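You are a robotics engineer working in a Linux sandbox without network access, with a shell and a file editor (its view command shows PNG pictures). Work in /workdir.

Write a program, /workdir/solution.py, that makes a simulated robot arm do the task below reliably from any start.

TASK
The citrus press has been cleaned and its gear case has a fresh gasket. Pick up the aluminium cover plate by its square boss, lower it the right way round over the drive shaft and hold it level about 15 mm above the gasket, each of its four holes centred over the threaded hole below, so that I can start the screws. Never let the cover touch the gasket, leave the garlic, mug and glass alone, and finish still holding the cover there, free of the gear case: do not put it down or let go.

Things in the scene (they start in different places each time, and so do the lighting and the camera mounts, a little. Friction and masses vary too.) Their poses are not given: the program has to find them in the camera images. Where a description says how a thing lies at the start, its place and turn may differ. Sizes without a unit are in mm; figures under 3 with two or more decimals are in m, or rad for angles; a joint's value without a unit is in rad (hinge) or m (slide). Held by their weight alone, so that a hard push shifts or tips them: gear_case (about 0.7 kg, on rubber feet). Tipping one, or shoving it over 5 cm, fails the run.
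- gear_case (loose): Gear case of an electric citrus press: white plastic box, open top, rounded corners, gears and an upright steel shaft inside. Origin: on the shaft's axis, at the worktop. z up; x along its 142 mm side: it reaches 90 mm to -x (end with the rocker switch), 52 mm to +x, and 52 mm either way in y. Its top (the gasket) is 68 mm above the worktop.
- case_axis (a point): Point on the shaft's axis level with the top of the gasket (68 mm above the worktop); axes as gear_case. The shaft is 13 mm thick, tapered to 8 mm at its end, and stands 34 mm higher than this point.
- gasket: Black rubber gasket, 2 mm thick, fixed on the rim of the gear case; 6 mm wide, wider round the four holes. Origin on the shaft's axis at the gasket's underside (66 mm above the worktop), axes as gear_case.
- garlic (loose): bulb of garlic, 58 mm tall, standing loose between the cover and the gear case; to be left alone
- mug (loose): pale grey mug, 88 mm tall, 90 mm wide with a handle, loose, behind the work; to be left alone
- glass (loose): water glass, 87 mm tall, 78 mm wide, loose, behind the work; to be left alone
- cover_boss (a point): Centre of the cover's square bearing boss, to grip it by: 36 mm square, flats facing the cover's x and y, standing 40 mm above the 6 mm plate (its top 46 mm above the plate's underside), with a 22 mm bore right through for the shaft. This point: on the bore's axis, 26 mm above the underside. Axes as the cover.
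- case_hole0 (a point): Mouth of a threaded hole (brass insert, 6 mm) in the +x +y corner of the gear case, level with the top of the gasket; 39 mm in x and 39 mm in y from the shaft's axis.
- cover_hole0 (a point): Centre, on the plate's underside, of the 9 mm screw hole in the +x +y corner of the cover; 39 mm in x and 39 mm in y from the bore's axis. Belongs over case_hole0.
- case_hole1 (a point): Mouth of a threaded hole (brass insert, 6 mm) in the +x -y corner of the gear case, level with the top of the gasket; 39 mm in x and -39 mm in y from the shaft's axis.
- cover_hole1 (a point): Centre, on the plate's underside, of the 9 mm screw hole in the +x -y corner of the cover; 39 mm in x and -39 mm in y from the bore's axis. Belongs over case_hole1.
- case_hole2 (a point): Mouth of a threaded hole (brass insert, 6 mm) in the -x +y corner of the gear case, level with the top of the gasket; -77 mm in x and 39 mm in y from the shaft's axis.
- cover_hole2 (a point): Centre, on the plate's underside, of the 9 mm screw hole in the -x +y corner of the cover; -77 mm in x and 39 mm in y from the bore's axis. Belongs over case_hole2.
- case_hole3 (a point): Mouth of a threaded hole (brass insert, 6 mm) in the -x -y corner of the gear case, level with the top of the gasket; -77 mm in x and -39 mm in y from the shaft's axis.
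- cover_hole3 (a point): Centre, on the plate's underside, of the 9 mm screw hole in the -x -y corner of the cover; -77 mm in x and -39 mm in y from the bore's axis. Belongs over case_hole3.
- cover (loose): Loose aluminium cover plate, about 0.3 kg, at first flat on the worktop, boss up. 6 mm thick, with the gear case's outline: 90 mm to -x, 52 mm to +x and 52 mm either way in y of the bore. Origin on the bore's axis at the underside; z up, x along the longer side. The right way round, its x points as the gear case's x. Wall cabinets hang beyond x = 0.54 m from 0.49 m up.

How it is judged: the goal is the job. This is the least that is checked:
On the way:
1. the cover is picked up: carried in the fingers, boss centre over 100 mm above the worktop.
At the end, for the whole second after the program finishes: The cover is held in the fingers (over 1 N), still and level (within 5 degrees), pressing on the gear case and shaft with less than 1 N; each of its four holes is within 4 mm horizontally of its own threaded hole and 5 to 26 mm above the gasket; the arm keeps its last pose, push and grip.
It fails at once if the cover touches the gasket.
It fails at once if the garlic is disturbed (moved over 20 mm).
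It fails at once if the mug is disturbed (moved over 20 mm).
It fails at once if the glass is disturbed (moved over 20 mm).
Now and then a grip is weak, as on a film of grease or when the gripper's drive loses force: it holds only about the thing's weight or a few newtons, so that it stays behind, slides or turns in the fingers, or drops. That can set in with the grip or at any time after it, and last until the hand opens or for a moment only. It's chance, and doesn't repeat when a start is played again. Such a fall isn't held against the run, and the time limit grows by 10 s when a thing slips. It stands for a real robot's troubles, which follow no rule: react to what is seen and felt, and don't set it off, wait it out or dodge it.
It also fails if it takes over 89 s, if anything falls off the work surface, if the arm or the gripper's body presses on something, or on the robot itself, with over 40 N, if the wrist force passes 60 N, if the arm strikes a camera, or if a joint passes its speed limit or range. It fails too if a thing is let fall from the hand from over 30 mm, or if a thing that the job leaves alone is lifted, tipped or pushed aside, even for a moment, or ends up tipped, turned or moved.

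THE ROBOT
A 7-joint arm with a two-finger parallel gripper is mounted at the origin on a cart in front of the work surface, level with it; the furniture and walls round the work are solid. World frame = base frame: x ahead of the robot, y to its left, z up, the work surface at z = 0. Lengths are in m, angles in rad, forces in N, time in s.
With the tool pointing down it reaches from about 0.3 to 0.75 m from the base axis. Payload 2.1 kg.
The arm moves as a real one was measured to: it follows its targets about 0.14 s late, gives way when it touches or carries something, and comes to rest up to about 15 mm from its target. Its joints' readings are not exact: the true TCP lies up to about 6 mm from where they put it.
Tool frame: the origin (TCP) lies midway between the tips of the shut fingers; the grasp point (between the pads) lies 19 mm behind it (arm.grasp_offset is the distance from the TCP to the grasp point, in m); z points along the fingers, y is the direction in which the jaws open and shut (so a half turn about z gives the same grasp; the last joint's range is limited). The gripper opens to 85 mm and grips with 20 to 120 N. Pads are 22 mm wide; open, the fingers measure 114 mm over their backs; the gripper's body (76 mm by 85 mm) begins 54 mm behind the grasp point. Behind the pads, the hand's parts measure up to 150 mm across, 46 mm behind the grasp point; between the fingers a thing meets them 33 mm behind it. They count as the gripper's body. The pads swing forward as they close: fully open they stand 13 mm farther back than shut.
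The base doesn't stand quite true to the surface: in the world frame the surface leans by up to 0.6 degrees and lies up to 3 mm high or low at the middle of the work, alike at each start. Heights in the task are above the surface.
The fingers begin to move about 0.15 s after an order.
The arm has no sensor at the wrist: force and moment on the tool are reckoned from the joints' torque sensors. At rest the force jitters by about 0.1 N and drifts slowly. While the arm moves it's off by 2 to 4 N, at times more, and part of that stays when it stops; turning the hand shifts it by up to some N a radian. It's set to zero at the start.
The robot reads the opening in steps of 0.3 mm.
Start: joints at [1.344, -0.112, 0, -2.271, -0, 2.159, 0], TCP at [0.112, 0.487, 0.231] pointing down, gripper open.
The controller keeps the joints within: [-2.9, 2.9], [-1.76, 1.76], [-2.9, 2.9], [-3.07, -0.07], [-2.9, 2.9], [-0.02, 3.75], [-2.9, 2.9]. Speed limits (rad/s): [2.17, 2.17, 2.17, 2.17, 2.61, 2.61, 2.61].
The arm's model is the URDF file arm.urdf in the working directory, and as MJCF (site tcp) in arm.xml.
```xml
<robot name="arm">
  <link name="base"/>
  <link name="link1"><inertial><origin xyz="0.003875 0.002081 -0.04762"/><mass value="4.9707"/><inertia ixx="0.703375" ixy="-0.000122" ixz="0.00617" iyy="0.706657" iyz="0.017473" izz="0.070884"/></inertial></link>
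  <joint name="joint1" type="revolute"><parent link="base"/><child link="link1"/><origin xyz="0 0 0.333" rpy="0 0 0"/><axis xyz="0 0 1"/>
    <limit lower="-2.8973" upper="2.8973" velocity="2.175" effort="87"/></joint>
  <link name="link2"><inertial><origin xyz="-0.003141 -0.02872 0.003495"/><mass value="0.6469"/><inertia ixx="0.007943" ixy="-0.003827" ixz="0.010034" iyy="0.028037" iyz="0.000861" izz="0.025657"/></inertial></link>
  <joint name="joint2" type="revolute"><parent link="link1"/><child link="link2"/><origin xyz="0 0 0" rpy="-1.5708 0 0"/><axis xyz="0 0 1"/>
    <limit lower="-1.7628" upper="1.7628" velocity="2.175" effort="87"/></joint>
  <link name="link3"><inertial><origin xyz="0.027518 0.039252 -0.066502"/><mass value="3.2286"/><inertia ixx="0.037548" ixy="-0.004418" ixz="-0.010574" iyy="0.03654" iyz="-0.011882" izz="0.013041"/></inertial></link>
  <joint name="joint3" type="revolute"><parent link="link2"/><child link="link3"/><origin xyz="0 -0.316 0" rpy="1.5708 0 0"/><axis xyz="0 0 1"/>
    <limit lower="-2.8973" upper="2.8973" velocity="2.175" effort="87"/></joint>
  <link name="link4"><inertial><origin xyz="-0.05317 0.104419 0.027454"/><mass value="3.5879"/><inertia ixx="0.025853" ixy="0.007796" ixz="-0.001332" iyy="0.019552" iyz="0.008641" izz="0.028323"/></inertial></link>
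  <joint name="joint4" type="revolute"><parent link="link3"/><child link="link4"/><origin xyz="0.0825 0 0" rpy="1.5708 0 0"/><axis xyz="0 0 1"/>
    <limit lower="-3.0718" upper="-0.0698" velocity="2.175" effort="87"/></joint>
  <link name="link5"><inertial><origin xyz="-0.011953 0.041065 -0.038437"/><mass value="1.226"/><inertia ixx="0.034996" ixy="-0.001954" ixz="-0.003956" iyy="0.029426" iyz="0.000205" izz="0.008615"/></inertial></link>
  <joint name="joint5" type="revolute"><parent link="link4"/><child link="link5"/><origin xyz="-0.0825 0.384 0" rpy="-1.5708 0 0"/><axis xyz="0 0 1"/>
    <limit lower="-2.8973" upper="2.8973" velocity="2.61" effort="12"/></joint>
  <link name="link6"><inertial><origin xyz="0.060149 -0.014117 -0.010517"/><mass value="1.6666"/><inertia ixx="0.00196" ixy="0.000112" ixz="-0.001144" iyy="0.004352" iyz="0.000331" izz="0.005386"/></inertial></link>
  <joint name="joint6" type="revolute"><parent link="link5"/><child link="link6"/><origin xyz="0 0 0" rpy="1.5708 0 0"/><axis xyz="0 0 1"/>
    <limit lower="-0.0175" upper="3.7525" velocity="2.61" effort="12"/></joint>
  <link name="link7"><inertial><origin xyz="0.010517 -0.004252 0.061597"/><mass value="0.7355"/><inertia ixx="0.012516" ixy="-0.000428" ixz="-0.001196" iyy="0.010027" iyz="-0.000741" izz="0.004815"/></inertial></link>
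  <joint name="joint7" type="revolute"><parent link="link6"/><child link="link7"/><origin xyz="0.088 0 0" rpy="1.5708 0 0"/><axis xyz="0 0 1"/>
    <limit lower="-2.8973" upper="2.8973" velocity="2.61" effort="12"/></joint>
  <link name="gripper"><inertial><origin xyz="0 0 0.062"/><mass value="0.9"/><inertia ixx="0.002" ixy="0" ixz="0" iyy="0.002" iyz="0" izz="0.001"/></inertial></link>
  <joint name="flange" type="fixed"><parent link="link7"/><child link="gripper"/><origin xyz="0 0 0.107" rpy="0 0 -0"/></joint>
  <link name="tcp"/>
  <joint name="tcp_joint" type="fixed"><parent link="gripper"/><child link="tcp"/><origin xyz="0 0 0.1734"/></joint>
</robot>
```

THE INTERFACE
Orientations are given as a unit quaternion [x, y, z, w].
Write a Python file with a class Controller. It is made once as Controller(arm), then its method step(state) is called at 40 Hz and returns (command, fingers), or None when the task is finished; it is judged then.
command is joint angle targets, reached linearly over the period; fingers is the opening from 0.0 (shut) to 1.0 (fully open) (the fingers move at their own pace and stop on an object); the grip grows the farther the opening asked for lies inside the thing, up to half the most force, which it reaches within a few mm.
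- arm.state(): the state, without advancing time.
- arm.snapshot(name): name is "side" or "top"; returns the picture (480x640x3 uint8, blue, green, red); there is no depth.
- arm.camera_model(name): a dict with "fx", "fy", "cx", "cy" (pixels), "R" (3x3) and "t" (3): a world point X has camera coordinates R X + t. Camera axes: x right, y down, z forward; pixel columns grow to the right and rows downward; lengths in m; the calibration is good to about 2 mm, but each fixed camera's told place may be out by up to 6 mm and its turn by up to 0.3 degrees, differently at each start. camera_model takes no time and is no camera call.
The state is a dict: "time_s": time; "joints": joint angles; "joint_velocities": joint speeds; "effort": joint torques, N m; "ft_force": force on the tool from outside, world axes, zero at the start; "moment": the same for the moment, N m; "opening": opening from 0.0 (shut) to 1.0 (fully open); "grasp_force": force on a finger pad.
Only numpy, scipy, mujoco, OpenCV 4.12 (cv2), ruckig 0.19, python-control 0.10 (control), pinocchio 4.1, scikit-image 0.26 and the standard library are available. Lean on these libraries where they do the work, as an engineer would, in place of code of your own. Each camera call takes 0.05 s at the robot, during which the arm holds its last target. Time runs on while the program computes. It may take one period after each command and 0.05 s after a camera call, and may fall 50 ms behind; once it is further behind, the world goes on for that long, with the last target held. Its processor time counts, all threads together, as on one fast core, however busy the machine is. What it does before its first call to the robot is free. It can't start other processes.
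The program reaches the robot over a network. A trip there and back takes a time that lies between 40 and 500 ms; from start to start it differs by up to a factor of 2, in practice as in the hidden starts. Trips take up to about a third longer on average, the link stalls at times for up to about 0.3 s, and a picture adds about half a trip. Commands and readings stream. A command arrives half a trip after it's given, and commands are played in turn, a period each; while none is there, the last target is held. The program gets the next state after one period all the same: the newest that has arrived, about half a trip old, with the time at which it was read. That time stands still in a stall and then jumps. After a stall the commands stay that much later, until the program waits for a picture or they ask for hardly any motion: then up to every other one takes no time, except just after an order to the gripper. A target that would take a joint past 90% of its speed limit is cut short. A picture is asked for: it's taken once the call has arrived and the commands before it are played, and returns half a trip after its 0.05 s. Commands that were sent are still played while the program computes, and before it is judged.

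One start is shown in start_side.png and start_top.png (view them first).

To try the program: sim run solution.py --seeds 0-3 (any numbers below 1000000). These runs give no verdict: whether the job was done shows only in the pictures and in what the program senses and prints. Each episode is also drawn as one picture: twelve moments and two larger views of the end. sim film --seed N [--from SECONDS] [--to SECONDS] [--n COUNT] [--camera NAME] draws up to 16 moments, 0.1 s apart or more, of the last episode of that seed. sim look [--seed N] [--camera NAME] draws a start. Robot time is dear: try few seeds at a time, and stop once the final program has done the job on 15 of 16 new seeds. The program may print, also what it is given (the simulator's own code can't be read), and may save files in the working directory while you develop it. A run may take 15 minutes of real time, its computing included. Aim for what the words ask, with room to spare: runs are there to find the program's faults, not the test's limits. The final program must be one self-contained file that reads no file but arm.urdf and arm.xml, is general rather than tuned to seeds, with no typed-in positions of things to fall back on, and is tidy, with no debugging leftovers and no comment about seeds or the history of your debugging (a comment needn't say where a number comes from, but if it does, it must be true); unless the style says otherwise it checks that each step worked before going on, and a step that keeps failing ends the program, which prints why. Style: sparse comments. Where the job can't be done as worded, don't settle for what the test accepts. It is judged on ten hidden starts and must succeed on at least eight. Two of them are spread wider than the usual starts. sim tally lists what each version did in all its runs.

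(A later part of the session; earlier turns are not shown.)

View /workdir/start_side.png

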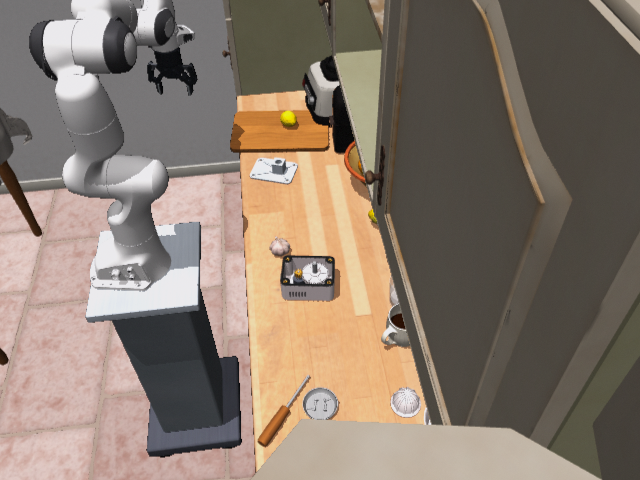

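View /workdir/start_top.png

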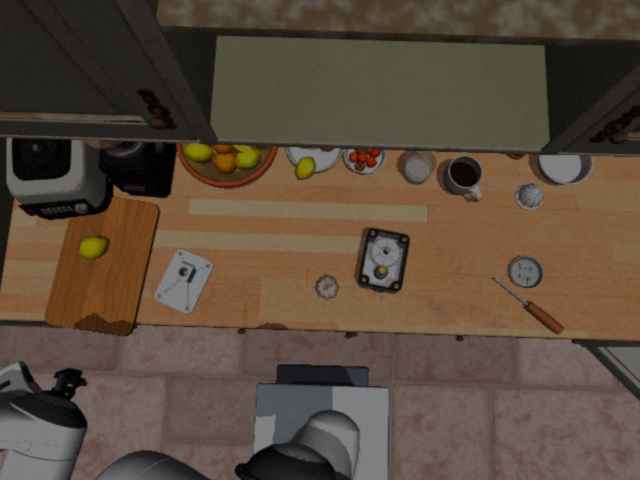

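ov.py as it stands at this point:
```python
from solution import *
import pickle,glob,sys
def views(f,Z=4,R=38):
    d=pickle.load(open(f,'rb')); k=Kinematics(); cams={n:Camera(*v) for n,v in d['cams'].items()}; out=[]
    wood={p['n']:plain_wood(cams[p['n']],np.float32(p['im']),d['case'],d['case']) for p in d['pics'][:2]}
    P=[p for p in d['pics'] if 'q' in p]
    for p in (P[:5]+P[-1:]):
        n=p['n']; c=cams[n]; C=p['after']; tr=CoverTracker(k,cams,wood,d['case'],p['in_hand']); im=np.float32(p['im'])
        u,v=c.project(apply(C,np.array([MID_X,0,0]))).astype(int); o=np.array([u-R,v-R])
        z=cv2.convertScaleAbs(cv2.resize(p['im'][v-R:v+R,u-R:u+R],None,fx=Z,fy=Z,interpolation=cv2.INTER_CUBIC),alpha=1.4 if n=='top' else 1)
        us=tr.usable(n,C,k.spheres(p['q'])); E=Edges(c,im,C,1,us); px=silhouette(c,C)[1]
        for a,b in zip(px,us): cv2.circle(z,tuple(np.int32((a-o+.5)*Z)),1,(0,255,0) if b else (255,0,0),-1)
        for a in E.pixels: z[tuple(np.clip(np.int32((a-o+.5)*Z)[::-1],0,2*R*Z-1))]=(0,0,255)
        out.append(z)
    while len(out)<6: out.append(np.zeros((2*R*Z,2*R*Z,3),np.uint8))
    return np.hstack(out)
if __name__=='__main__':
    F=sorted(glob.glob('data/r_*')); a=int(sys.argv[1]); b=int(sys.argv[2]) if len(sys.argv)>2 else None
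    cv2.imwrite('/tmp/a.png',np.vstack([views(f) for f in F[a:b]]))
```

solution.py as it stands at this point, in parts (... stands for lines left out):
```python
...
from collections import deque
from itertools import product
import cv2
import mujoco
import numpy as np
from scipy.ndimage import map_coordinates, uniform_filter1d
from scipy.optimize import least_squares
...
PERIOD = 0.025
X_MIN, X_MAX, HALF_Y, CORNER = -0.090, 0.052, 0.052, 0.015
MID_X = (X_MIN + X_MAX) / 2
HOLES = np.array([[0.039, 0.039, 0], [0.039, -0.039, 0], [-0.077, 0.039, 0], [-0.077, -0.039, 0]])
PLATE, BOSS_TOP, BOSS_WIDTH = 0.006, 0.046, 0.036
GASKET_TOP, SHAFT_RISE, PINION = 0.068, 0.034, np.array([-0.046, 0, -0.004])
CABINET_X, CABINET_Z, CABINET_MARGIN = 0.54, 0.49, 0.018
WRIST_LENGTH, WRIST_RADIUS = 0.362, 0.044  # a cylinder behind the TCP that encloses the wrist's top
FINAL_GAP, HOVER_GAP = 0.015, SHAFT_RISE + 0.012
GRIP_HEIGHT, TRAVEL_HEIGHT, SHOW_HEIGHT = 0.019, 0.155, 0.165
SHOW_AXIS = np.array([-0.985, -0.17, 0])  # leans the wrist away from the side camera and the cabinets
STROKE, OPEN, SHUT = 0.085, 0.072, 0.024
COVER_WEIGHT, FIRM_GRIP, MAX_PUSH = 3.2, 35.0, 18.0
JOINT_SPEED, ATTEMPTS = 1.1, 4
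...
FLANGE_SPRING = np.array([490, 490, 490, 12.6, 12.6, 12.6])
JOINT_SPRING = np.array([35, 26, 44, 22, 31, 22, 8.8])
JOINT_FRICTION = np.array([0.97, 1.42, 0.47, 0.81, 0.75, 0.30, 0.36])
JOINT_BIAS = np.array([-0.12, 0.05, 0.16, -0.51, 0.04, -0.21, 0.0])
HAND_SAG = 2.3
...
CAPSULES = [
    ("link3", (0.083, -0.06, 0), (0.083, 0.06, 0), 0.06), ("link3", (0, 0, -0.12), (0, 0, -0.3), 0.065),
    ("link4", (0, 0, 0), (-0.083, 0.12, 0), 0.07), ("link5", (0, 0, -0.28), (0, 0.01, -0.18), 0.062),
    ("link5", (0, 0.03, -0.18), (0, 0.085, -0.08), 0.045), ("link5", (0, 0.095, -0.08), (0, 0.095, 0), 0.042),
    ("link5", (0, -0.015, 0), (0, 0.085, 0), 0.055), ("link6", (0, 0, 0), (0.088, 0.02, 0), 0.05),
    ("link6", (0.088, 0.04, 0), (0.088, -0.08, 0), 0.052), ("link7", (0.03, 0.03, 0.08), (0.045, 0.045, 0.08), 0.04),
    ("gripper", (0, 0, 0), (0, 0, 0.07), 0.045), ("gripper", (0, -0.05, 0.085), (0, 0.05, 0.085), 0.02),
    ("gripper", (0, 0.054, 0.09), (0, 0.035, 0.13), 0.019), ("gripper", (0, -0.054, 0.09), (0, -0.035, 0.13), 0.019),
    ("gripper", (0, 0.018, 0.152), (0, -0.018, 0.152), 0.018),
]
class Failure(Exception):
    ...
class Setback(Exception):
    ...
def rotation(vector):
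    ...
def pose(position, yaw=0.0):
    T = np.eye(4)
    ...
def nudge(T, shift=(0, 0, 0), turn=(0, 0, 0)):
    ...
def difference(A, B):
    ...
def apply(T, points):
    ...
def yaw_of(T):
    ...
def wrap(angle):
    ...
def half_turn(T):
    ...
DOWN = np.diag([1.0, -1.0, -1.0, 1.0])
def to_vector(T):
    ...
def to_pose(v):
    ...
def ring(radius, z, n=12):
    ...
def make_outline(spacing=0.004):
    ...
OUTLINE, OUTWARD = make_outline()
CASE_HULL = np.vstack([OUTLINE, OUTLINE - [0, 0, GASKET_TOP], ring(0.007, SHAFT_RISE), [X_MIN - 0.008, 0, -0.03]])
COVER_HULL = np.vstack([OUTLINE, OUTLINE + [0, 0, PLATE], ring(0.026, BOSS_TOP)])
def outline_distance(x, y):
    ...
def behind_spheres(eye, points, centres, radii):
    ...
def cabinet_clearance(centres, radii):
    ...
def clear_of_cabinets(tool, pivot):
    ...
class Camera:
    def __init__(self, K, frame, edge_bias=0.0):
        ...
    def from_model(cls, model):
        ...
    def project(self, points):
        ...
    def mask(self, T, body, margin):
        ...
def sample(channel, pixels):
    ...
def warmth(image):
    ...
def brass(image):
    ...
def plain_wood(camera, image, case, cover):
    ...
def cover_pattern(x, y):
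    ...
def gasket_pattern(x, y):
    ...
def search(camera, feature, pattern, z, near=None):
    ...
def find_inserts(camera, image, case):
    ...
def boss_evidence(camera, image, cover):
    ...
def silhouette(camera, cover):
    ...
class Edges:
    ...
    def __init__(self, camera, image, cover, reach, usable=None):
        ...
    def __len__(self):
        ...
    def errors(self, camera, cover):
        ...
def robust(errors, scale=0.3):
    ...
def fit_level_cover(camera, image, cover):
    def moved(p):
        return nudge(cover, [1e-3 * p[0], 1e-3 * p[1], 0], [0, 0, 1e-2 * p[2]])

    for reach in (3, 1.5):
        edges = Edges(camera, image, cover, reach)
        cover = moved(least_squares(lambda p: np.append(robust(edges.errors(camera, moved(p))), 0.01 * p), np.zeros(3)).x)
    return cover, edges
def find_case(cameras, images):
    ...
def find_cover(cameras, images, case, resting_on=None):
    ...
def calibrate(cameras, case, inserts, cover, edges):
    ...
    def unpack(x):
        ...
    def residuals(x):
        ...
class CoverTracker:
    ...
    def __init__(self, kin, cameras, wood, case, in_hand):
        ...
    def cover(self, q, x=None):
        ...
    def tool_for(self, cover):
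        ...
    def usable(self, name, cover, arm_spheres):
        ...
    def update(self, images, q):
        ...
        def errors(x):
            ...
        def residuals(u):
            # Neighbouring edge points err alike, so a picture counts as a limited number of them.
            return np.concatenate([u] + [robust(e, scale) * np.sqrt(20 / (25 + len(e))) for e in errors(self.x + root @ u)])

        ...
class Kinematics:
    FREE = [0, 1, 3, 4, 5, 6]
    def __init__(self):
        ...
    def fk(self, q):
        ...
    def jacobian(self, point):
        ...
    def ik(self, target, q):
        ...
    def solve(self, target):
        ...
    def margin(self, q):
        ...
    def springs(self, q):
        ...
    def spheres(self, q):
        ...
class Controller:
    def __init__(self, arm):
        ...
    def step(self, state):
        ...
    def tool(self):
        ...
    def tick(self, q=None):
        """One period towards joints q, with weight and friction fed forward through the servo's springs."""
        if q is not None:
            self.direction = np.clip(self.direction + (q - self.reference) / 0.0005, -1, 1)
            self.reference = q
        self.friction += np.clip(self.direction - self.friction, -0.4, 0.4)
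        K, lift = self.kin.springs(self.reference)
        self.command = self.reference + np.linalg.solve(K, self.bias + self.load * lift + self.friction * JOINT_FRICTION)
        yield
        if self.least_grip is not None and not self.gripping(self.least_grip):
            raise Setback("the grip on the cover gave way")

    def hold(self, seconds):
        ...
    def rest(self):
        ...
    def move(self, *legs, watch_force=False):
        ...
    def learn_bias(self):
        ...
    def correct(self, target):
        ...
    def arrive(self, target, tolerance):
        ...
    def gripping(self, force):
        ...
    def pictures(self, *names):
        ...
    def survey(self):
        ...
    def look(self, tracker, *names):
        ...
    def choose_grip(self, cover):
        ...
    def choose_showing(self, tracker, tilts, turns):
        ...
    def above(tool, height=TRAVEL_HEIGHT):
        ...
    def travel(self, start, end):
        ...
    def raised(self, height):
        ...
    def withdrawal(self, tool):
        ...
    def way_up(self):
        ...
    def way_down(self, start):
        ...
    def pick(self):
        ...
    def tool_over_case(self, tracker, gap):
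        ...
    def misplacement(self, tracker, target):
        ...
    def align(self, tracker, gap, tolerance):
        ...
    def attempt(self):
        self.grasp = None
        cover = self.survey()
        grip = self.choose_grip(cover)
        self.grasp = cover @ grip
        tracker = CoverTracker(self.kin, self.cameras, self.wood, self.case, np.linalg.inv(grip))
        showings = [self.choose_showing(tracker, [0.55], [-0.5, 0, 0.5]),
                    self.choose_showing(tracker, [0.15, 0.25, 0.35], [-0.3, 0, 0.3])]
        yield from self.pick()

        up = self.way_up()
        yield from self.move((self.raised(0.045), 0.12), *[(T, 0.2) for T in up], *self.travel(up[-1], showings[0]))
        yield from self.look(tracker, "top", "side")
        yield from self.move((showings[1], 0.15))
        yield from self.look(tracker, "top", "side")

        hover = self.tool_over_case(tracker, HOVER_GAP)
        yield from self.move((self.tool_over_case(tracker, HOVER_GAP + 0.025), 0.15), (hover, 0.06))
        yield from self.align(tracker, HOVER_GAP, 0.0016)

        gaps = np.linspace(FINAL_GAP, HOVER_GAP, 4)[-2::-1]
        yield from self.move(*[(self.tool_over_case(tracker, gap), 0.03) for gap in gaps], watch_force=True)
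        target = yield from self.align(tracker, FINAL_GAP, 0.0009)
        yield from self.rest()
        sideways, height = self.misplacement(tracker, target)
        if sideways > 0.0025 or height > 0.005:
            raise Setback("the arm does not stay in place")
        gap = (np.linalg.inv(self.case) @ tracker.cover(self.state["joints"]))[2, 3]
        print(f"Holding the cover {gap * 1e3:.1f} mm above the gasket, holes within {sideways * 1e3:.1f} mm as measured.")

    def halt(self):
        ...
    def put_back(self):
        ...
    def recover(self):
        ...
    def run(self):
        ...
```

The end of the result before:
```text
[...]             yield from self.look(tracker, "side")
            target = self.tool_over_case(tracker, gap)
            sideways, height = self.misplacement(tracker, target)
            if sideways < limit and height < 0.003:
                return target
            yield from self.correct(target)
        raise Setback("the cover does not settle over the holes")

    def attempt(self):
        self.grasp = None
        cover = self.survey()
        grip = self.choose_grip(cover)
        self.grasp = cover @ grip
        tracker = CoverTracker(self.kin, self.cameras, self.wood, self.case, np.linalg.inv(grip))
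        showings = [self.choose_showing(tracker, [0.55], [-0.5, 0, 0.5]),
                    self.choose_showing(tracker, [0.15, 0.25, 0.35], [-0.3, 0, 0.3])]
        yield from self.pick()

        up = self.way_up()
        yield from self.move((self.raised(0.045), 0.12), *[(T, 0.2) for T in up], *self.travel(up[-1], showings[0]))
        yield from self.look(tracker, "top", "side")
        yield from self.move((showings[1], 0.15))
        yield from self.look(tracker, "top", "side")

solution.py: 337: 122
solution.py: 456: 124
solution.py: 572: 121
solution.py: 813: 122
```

```bash
cd /workdir; python - <<'E'
s=open('solution.py').read()
def rep(a,b):
    global s
    assert s.count(a)==1,a
    s=s.replace(a,b)
rep("        cover = moved(least_squares(lambda p: np.append(robust(edges.errors(camera, moved(p))), 0.01 * p), np.zeros(3)).x)\n","        fit = least_squares(lambda p: np.append(robust(edges.errors(camera, moved(p))), 0.01 * p), np.zeros(3))\n        cover = moved(fit.x)\n")
rep("            return np.concatenate([u] + [robust(e, scale) * np.sqrt(20 / (25 + len(e))) for e in errors(self.x + root @ u)])\n","            weighted = [robust(e, scale) * np.sqrt(20 / (25 + len(e))) for e in errors(self.x + root @ u)]\n            return np.concatenate([u] + weighted)\n")
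rep("        self.command = self.reference + np.linalg.solve(K, self.bias + self.load * lift + self.friction * JOINT_FRICTION)\n","        torque = self.bias + self.load * lift + self.friction * JOINT_FRICTION\n        self.command = self.reference + np.linalg.solve(K, torque)\n")
rep('holes within {sideways * 1e3:.1f} mm as measured.")','holes within an estimated "\n              f"{sideways * 1e3:.1f} mm.")')
open('solution.py','w').write(s)
E
sed -n '/    def attempt/,$p' solution.py; time sim run solution.py --seeds 200-215
```

```text
    def attempt(self):
        self.grasp = None
        cover = self.survey()
        grip = self.choose_grip(cover)
        self.grasp = cover @ grip
        tracker = CoverTracker(self.kin, self.cameras, self.wood, self.case, np.linalg.inv(grip))
        showings = [self.choose_showing(tracker, [0.55], [-0.5, 0, 0.5]),
                    self.choose_showing(tracker, [0.15, 0.25, 0.35], [-0.3, 0, 0.3])]
        yield from self.pick()

        up = self.way_up()
        yield from self.move((self.raised(0.045), 0.12), *[(T, 0.2) for T in up], *self.travel(up[-1], showings[0]))
        yield from self.look(tracker, "top", "side")
        yield from self.move((showings[1], 0.15))
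        yield from self.look(tracker, "top", "side")

        hover = self.tool_over_case(tracker, HOVER_GAP)
        yield from self.move((self.tool_over_case(tracker, HOVER_GAP + 0.025), 0.15), (hover, 0.06))
        yield from self.align(tracker, HOVER_GAP, 0.0016)

        gaps = np.linspace(FINAL_GAP, HOVER_GAP, 4)[-2::-1]
        yield from self.move(*[(self.tool_over_case(tracker, gap), 0.03) for gap in gaps], watch_force=True)
        target = yield from self.align(tracker, FINAL_GAP, 0.0009)
        yield from self.rest()
        sideways, height = self.misplacement(tracker, target)
        if sideways > 0.0025 or height > 0.005:
            raise Setback("the arm does not stay in place")
        gap = (np.linalg.inv(self.case) @ tracker.cover(self.state["joints"]))[2, 3]
        print(f"Holding the cover {gap * 1e3:.1f} mm above the gasket, holes within an estimated "
              f"{sideways * 1e3:.1f} mm.")

    def halt(self):
        self.least_grip = None
        yield from self.rest()
        self.reference, self.direction = np.array(self.state["joints"], float), np.zeros(7)

    def put_back(self):
        """Return a cover that is still in the fingers to where it lay."""
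        here = self.tool()
        legs = [(self.raised(-0.002), 0.06)]
        if np.linalg.norm(here[:3, 3] - self.grasp[:3, 3]) > 0.07:
            legs = self.withdrawal(here) + self.way_down(self.above(here)) + legs
        self.least_grip = 0.0
        try:
            yield from self.move(*legs)
        except Setback:
            print("The cover slid out on the way back.")
        yield from self.halt()

    def recover(self):
        """Put the cover down if it is held, let go, and clear the cameras' view."""
        yield from self.halt()
        if self.gripping(0.0):
            yield from self.put_back()
        self.opening, self.load = OPEN, HAND_SAG
        yield from self.hold(0.6)
        legs = self.withdrawal(self.tool())
        yield from self.move(*legs, *self.travel(legs[-1][0], self.home))
        yield from self.hold(0.3)

    def run(self):
        for attempt in range(1, ATTEMPTS + 1):
            try:
                yield from self.attempt()
                return
            except Setback as setback:
                print(f"Attempt {attempt} at {self.state['time_s']:.1f} s: {setback}.")
            if attempt < ATTEMPTS and self.grasp is not None:
                yield from self.recover()
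        raise Failure(f"no success in {ATTEMPTS} attempts")
seed 200: ran (26.87 s, 0.43 s of it while the program computed)
  peaks (forces smoothed over 0.04 s; joint_speed as a share of its limit): {'wrist_N': 3.99, 'joint_speed': 0.42}
  printed:
    Holding the cover 15.9 mm above the gasket, holes within an estimated 0.9 mm.
seed 201: ran (27.87 s, 0.44 s of it while the program computed)
  peaks (forces smoothed over 0.04 s; joint_speed as a share of its limit): {'wrist_N': 3.02, 'joint_speed': 0.42}
  printed:
    Holding the cover 15.1 mm above the gasket, holes within an estimated 0.3 mm.
seed 202: ran (24.11 s, 0.49 s of it while the program computed)
  peaks (forces smoothed over 0.04 s; joint_speed as a share of its limit): {'wrist_N': 3.83, 'joint_speed': 0.42}
  printed:
    Holding the cover 15.4 mm above the gasket, holes within an estimated 0.9 mm.
seed 203: ran (24.2 s, 0.47 s of it while the program computed)
  peaks (forces smoothed over 0.04 s; joint_speed as a share of its limit): {'wrist_N': 4.13, 'joint_speed': 0.35}
  printed:
    Holding the cover 15.4 mm above the gasket, holes within an estimated 0.5 mm.
seed 204: ran (27.74 s, 0.47 s of it while the program computed)
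  peaks (forces smoothed over 0.04 s; joint_speed as a share of its limit): {'wrist_N': 3.84, 'joint_speed': 0.37}
  printed:
    Holding the cover 15.7 mm above the gasket, holes within an estimated 0.9 mm.
seed 205: ran (25.81 s, 0.45 s of it while the program computed)
  peaks (forces smoothed over 0.04 s; joint_speed as a share of its limit): {'wrist_N': 4.37, 'joint_speed': 0.41}
  printed:
    Holding the cover 15.9 mm above the gasket, holes within an estimated 0.6 mm.
seed 206: ran (42.64 s, 0.83 s of it while the program computed)
  peaks (forces smoothed over 0.04 s; joint_speed as a share of its limit): {'wrist_N': 4.05, 'joint_speed': 0.35}
  printed:
    Attempt 1 at 8.4 s: the fingers did not get a firm hold of the boss.
    Holding the cover 15.1 mm above the gasket, holes within an estimated 0.3 mm.
seed 207: ran (25.41 s, 0.45 s of it while the program computed)
  peaks (forces smoothed over 0.04 s; joint_speed as a share of its limit): {'wrist_N': 3.5, 'joint_speed': 0.42}
  printed:
    Holding the cover 15.7 mm above the gasket, holes within an estimated 0.8 mm.
seed 208: ran (26.67 s, 0.4 s of it while the program computed)
  peaks (forces smoothed over 0.04 s; joint_speed as a share of its limit): {'wrist_N': 4.21, 'joint_speed': 0.43}
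  printed:
    Holding the cover 15.5 mm above the gasket, holes within an estimated 0.2 mm.
seed 209: ran (28.2 s, 0.44 s of it while the program computed)
  peaks (forces smoothed over 0.04 s; joint_speed as a share of its limit): {'wrist_N': 3.92, 'joint_speed': 0.43}
  printed:
    Holding the cover 15.3 mm above the gasket, holes within an estimated 0.3 mm.
seed 210: ran (26.06 s, 0.45 s of it while the program computed)
  peaks (forces smoothed over 0.04 s; joint_speed as a share of its limit): {'wrist_N': 3.52, 'joint_speed': 0.44}
  printed:
    Holding the cover 15.3 mm above the gasket, holes within an estimated 0.7 mm.
seed 211: ran (26.45 s, 0.44 s of it while the program computed)
  peaks (forces smoothed over 0.04 s; joint_speed as a share of its limit): {'wrist_N': 3.82, 'joint_speed': 0.42}
  printed:
    Holding the cover 15.6 mm above the gasket, holes within an estimated 0.9 mm.
seed 212: ran (28.59 s, 0.49 s of it while the program computed)
  peaks (forces smoothed over 0.04 s; joint_speed as a share of its limit): {'wrist_N': 3.56, 'joint_speed': 0.43}
  printed:
    Holding the cover 15.6 mm above the gasket, holes within an estimated 0.7 mm.
seed 213: ran (25.13 s, 0.47 s of it while the program computed)
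  peaks (forces smoothed over 0.04 s; joint_speed as a share of its limit): {'wrist_N': 4.14, 'joint_speed': 0.45}
  printed:
    Holding the cover 15.6 mm above the gasket, holes within an estimated 0.5 mm.
seed 214: ran (24.62 s, 0.42 s of it while the program computed)
  peaks (forces smoothed over 0.04 s; joint_speed as a share of its limit): {'wrist_N': 4.27, 'joint_speed': 0.41}
  printed:
    Holding the cover 15.9 mm above the gasket, holes within an estimated 0.6 mm.
seed 215: ran (30.08 s, 0.42 s of it while the program computed)
  peaks (forces smoothed over 0.04 s; joint_speed as a share of its limit): {'wrist_N': 3.38, 'joint_speed': 0.42}
  printed:
    Holding the cover 15.1 mm above the gasket, holes within an estimated 0.4 mm.
seed 200 drawn, picture: /workdir/pics/film_94_200.png
seed 201 drawn, picture: /workdir/pics/film_94_201.png
seed 202 drawn, picture: /workdir/pics/film_94_202.png
seed 203 drawn, picture: /workdir/pics/film_94_203.png
seed 204 drawn, picture: /workdir/pics/film_94_204.png
seed 205 drawn, picture: /workdir/pics/film_94_205.png
seed 206 drawn, picture: /workdir/pics/film_94_206.png
seed 207 drawn, picture: /workdir/pics/film_94_207.png
seed 208 drawn, picture: /workdir/pics/film_94_208.png
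seed 209 drawn, picture: /workdir/pics/film_94_209.png
seed 210 drawn, picture: /workdir/pics/film_94_210.png
seed 211 drawn, picture: /workdir/pics/film_94_211.png
seed 212 drawn, picture: /workdir/pics/film_94_212.png
seed 213 drawn, picture: /workdir/pics/film_94_213.png
seed 214 drawn, picture: /workdir/pics/film_94_214.png
seed 215 drawn, picture: /workdir/pics/film_94_215.png
16 run

real	6m56.122s
user	0m0.061s
sys	0m0.010s
```

```bash
cd /workdir; python - <<'E'
import cv2,numpy as np
t=[]
for s in range(200,216):
    im=cv2.imread(f'pics/film_94_{s}.png')[675:,600:]; c=cv2.resize(im[90:370,190:400],None,fx=1.9,fy=1.9,interpolation=cv2.INTER_CUBIC); cv2.putText(c,str(s),(5,20),0,.7,(0,255,255),2); t.append(c)
cv2.imwrite('/tmp/a.png',np.vstack([np.hstack(t[i:i+4]) for i in range(0,16,4)]))
E
sim tally solution.py; mkdir -p dev; mv dbg*.py exp*.py f?.py t[0-9]*.py vis.py plot.py mock.py ov.py replay.py probe.py o[0-9]* osw old data sweep dev/; rm -rf __pycache__; ls
```

View /tmp/a.png

View /workdir/pics/film_94_206.png

```text
version 1, probe.py: 12 runs, on seeds 0-11; peak wrist force 0 N, highest fall 0 mm, largest shift of a thing to be left alone 0 mm
version 2, exp.py: 2 runs, on seeds 1-2; peak wrist force 7 N, highest fall 0 mm, largest shift of a thing to be left alone 0 mm
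version 3, exp.py: 2 runs, on seeds 2-3; peak wrist force 7 N, highest fall 2 mm, largest shift of a thing to be left alone 0 mm
version 4, dbg.py: 2 runs, on seeds 2-3; peak wrist force 8 N, highest fall 0 mm, largest shift of a thing to be left alone 0 mm
version 5, dbg.py: 4 runs, on seeds 4-7; peak wrist force 6 N, highest fall 0 mm, largest shift of a thing to be left alone 0 mm
version 6, dbg.py: 8 runs, on seeds 8-15; peak wrist force 8 N, highest fall 0 mm, largest shift of a thing to be left alone 0 mm
version 7, dbg3.py: 2 runs, on seeds 18-19; peak wrist force 5 N, highest fall 0 mm, largest shift of a thing to be left alone 0 mm
version 8, dbg1.py: 1 runs, on seeds 16; peak wrist force 4 N, highest fall 1 mm, largest shift of a thing to be left alone 0 mm
version 9, dbg2.py: 1 runs, on seeds 17; peak wrist force 9 N, highest fall 0 mm, largest shift of a thing to be left alone 0 mm
version 10, probe.py: 40 runs, on seeds 100-139; peak wrist force 0 N, highest fall 0 mm, largest shift of a thing to be left alone 0 mm
version 11, dbg.py: 4 runs, on seeds 106,110,117,132; peak wrist force 4 N, highest fall 0 mm, largest shift of a thing to be left alone 0 mm
version 12, solution.py as it stands: 16 runs, on seeds 200-215; peak wrist force 4 N, highest fall 0 mm, largest shift of a thing to be left alone 0 mm
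arm.urdf
arm.xml
dev
pics
solution.py
start_side.png
start_top.png
```

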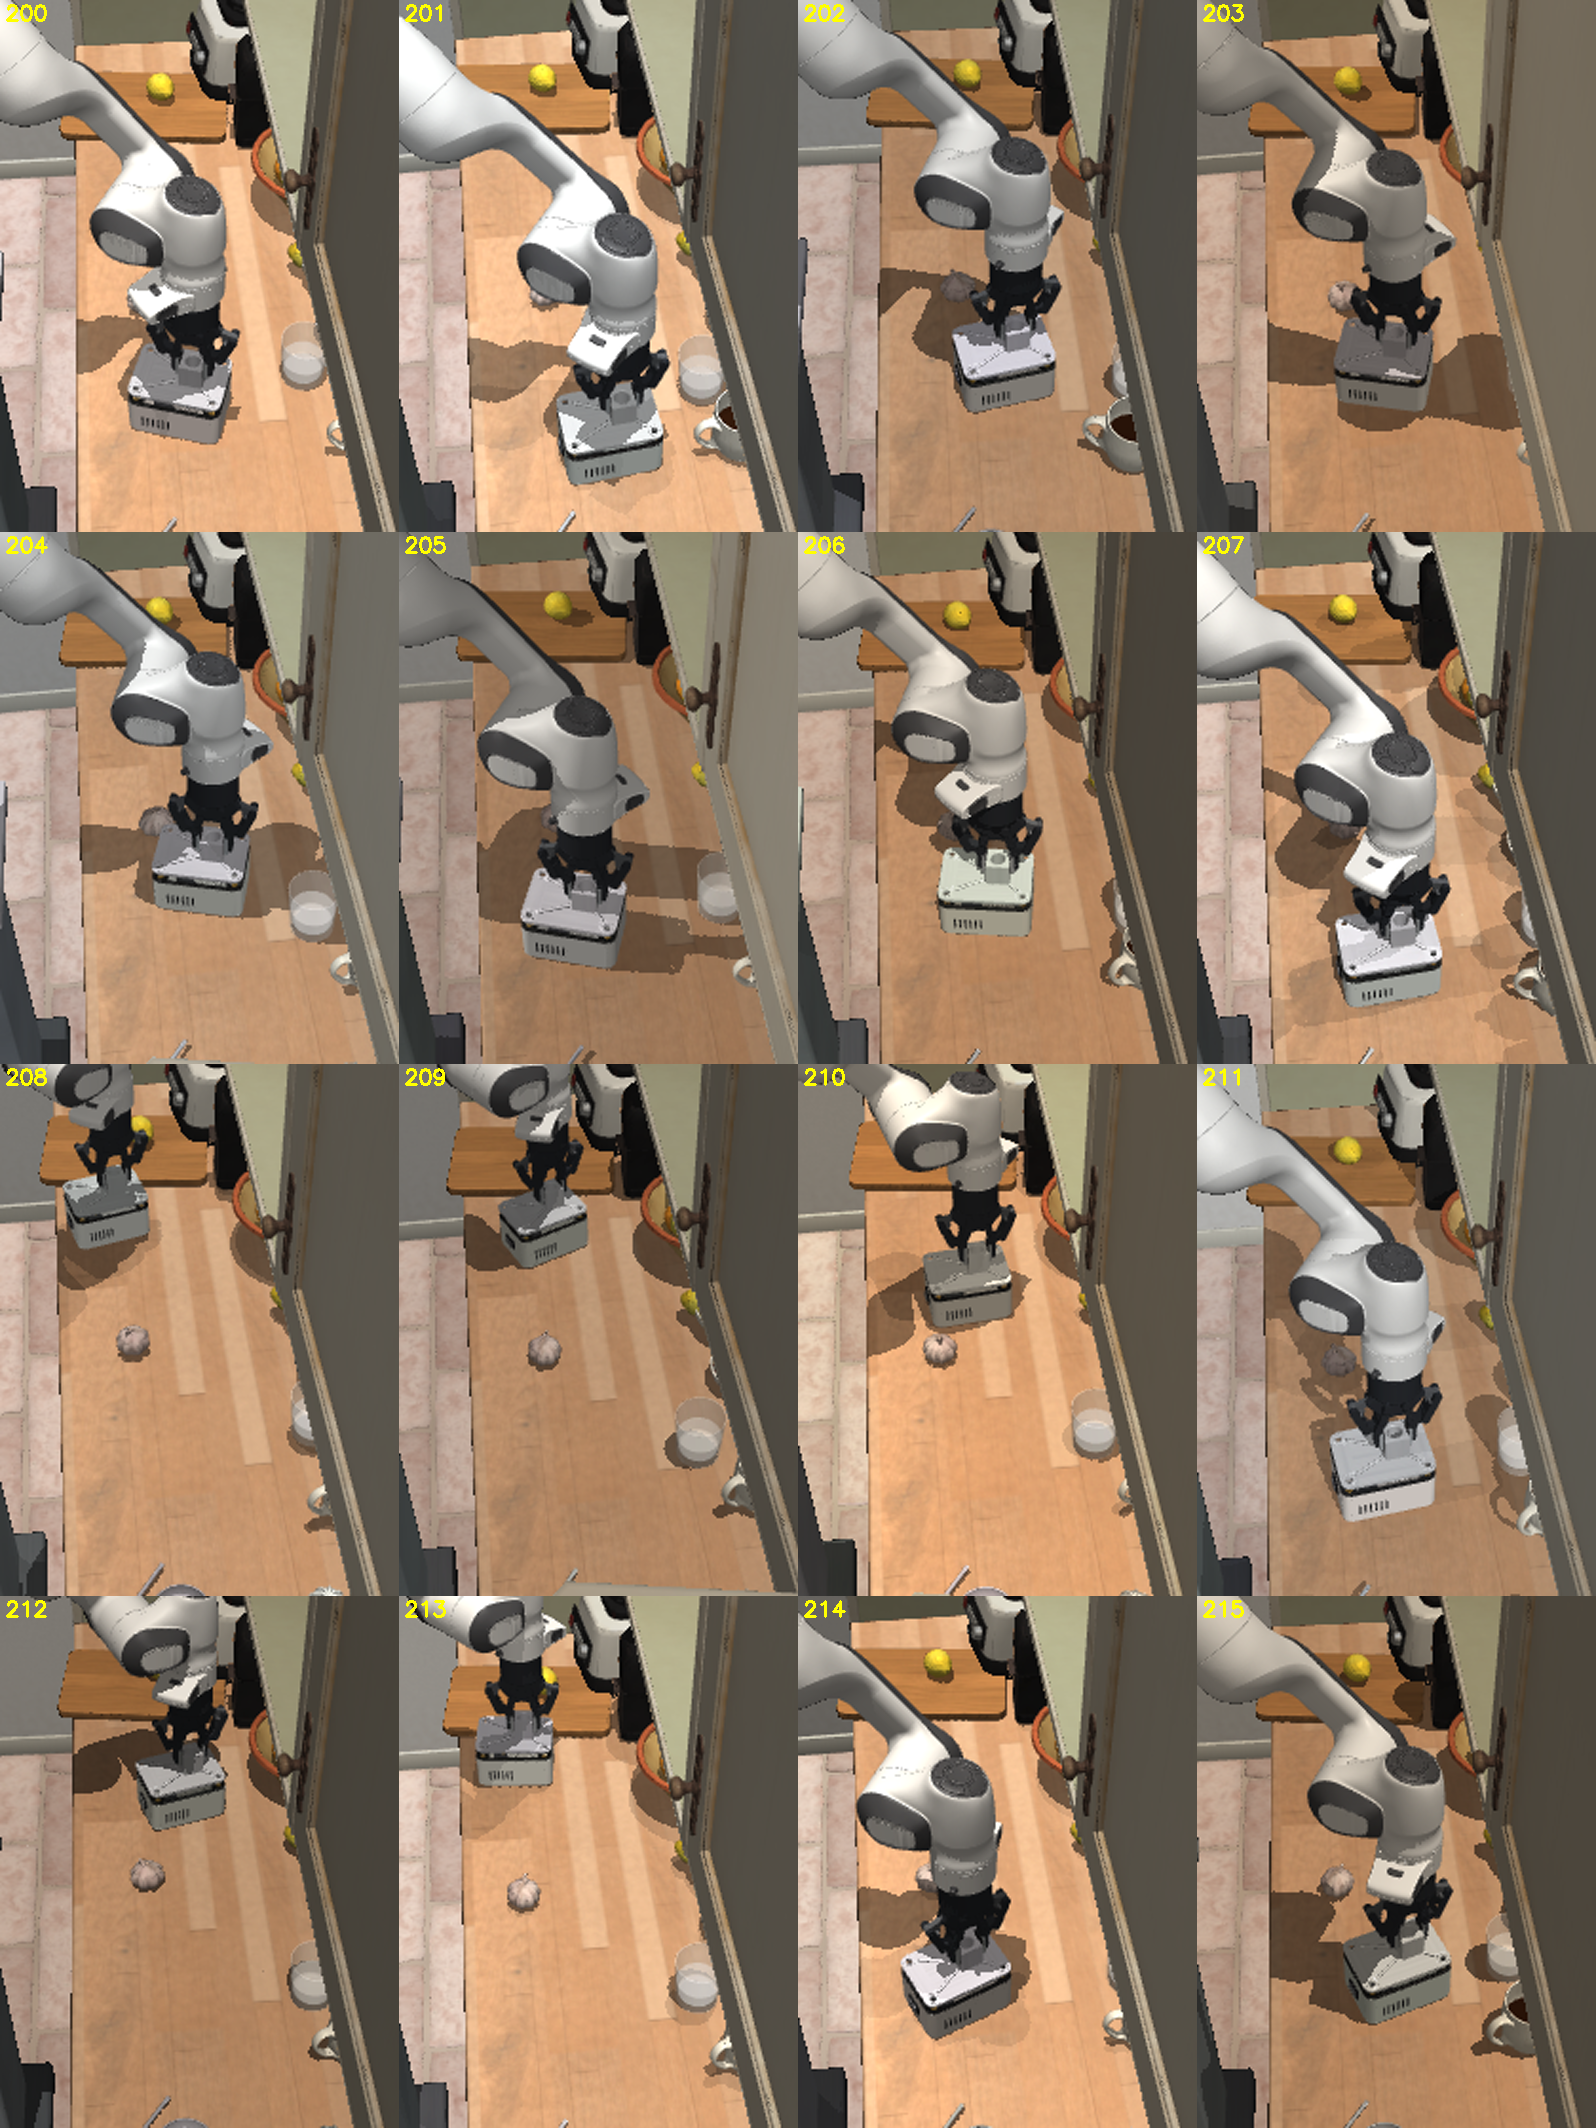

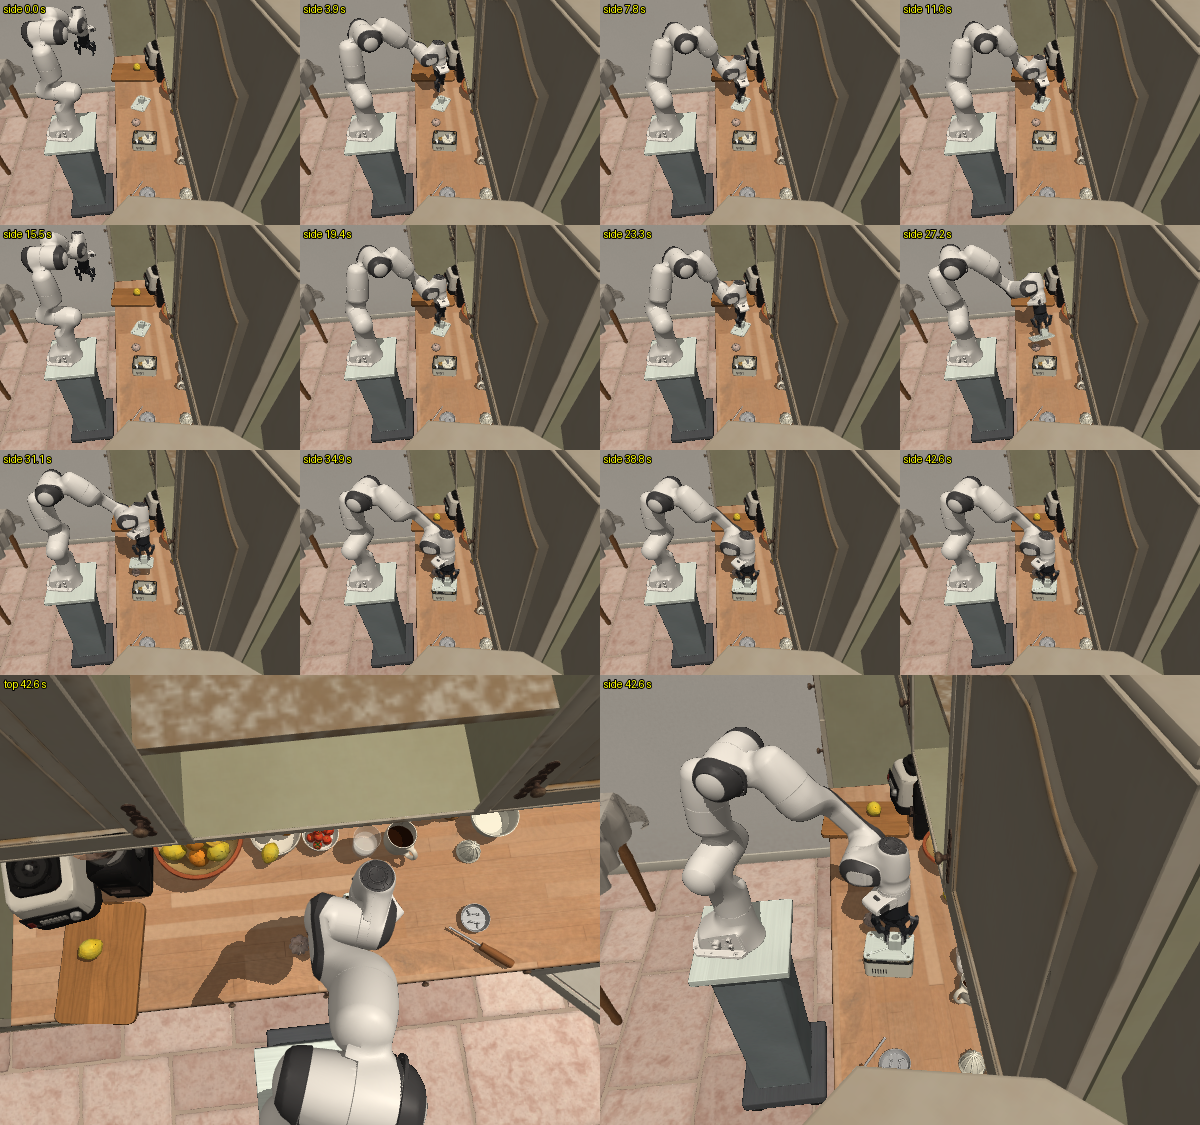

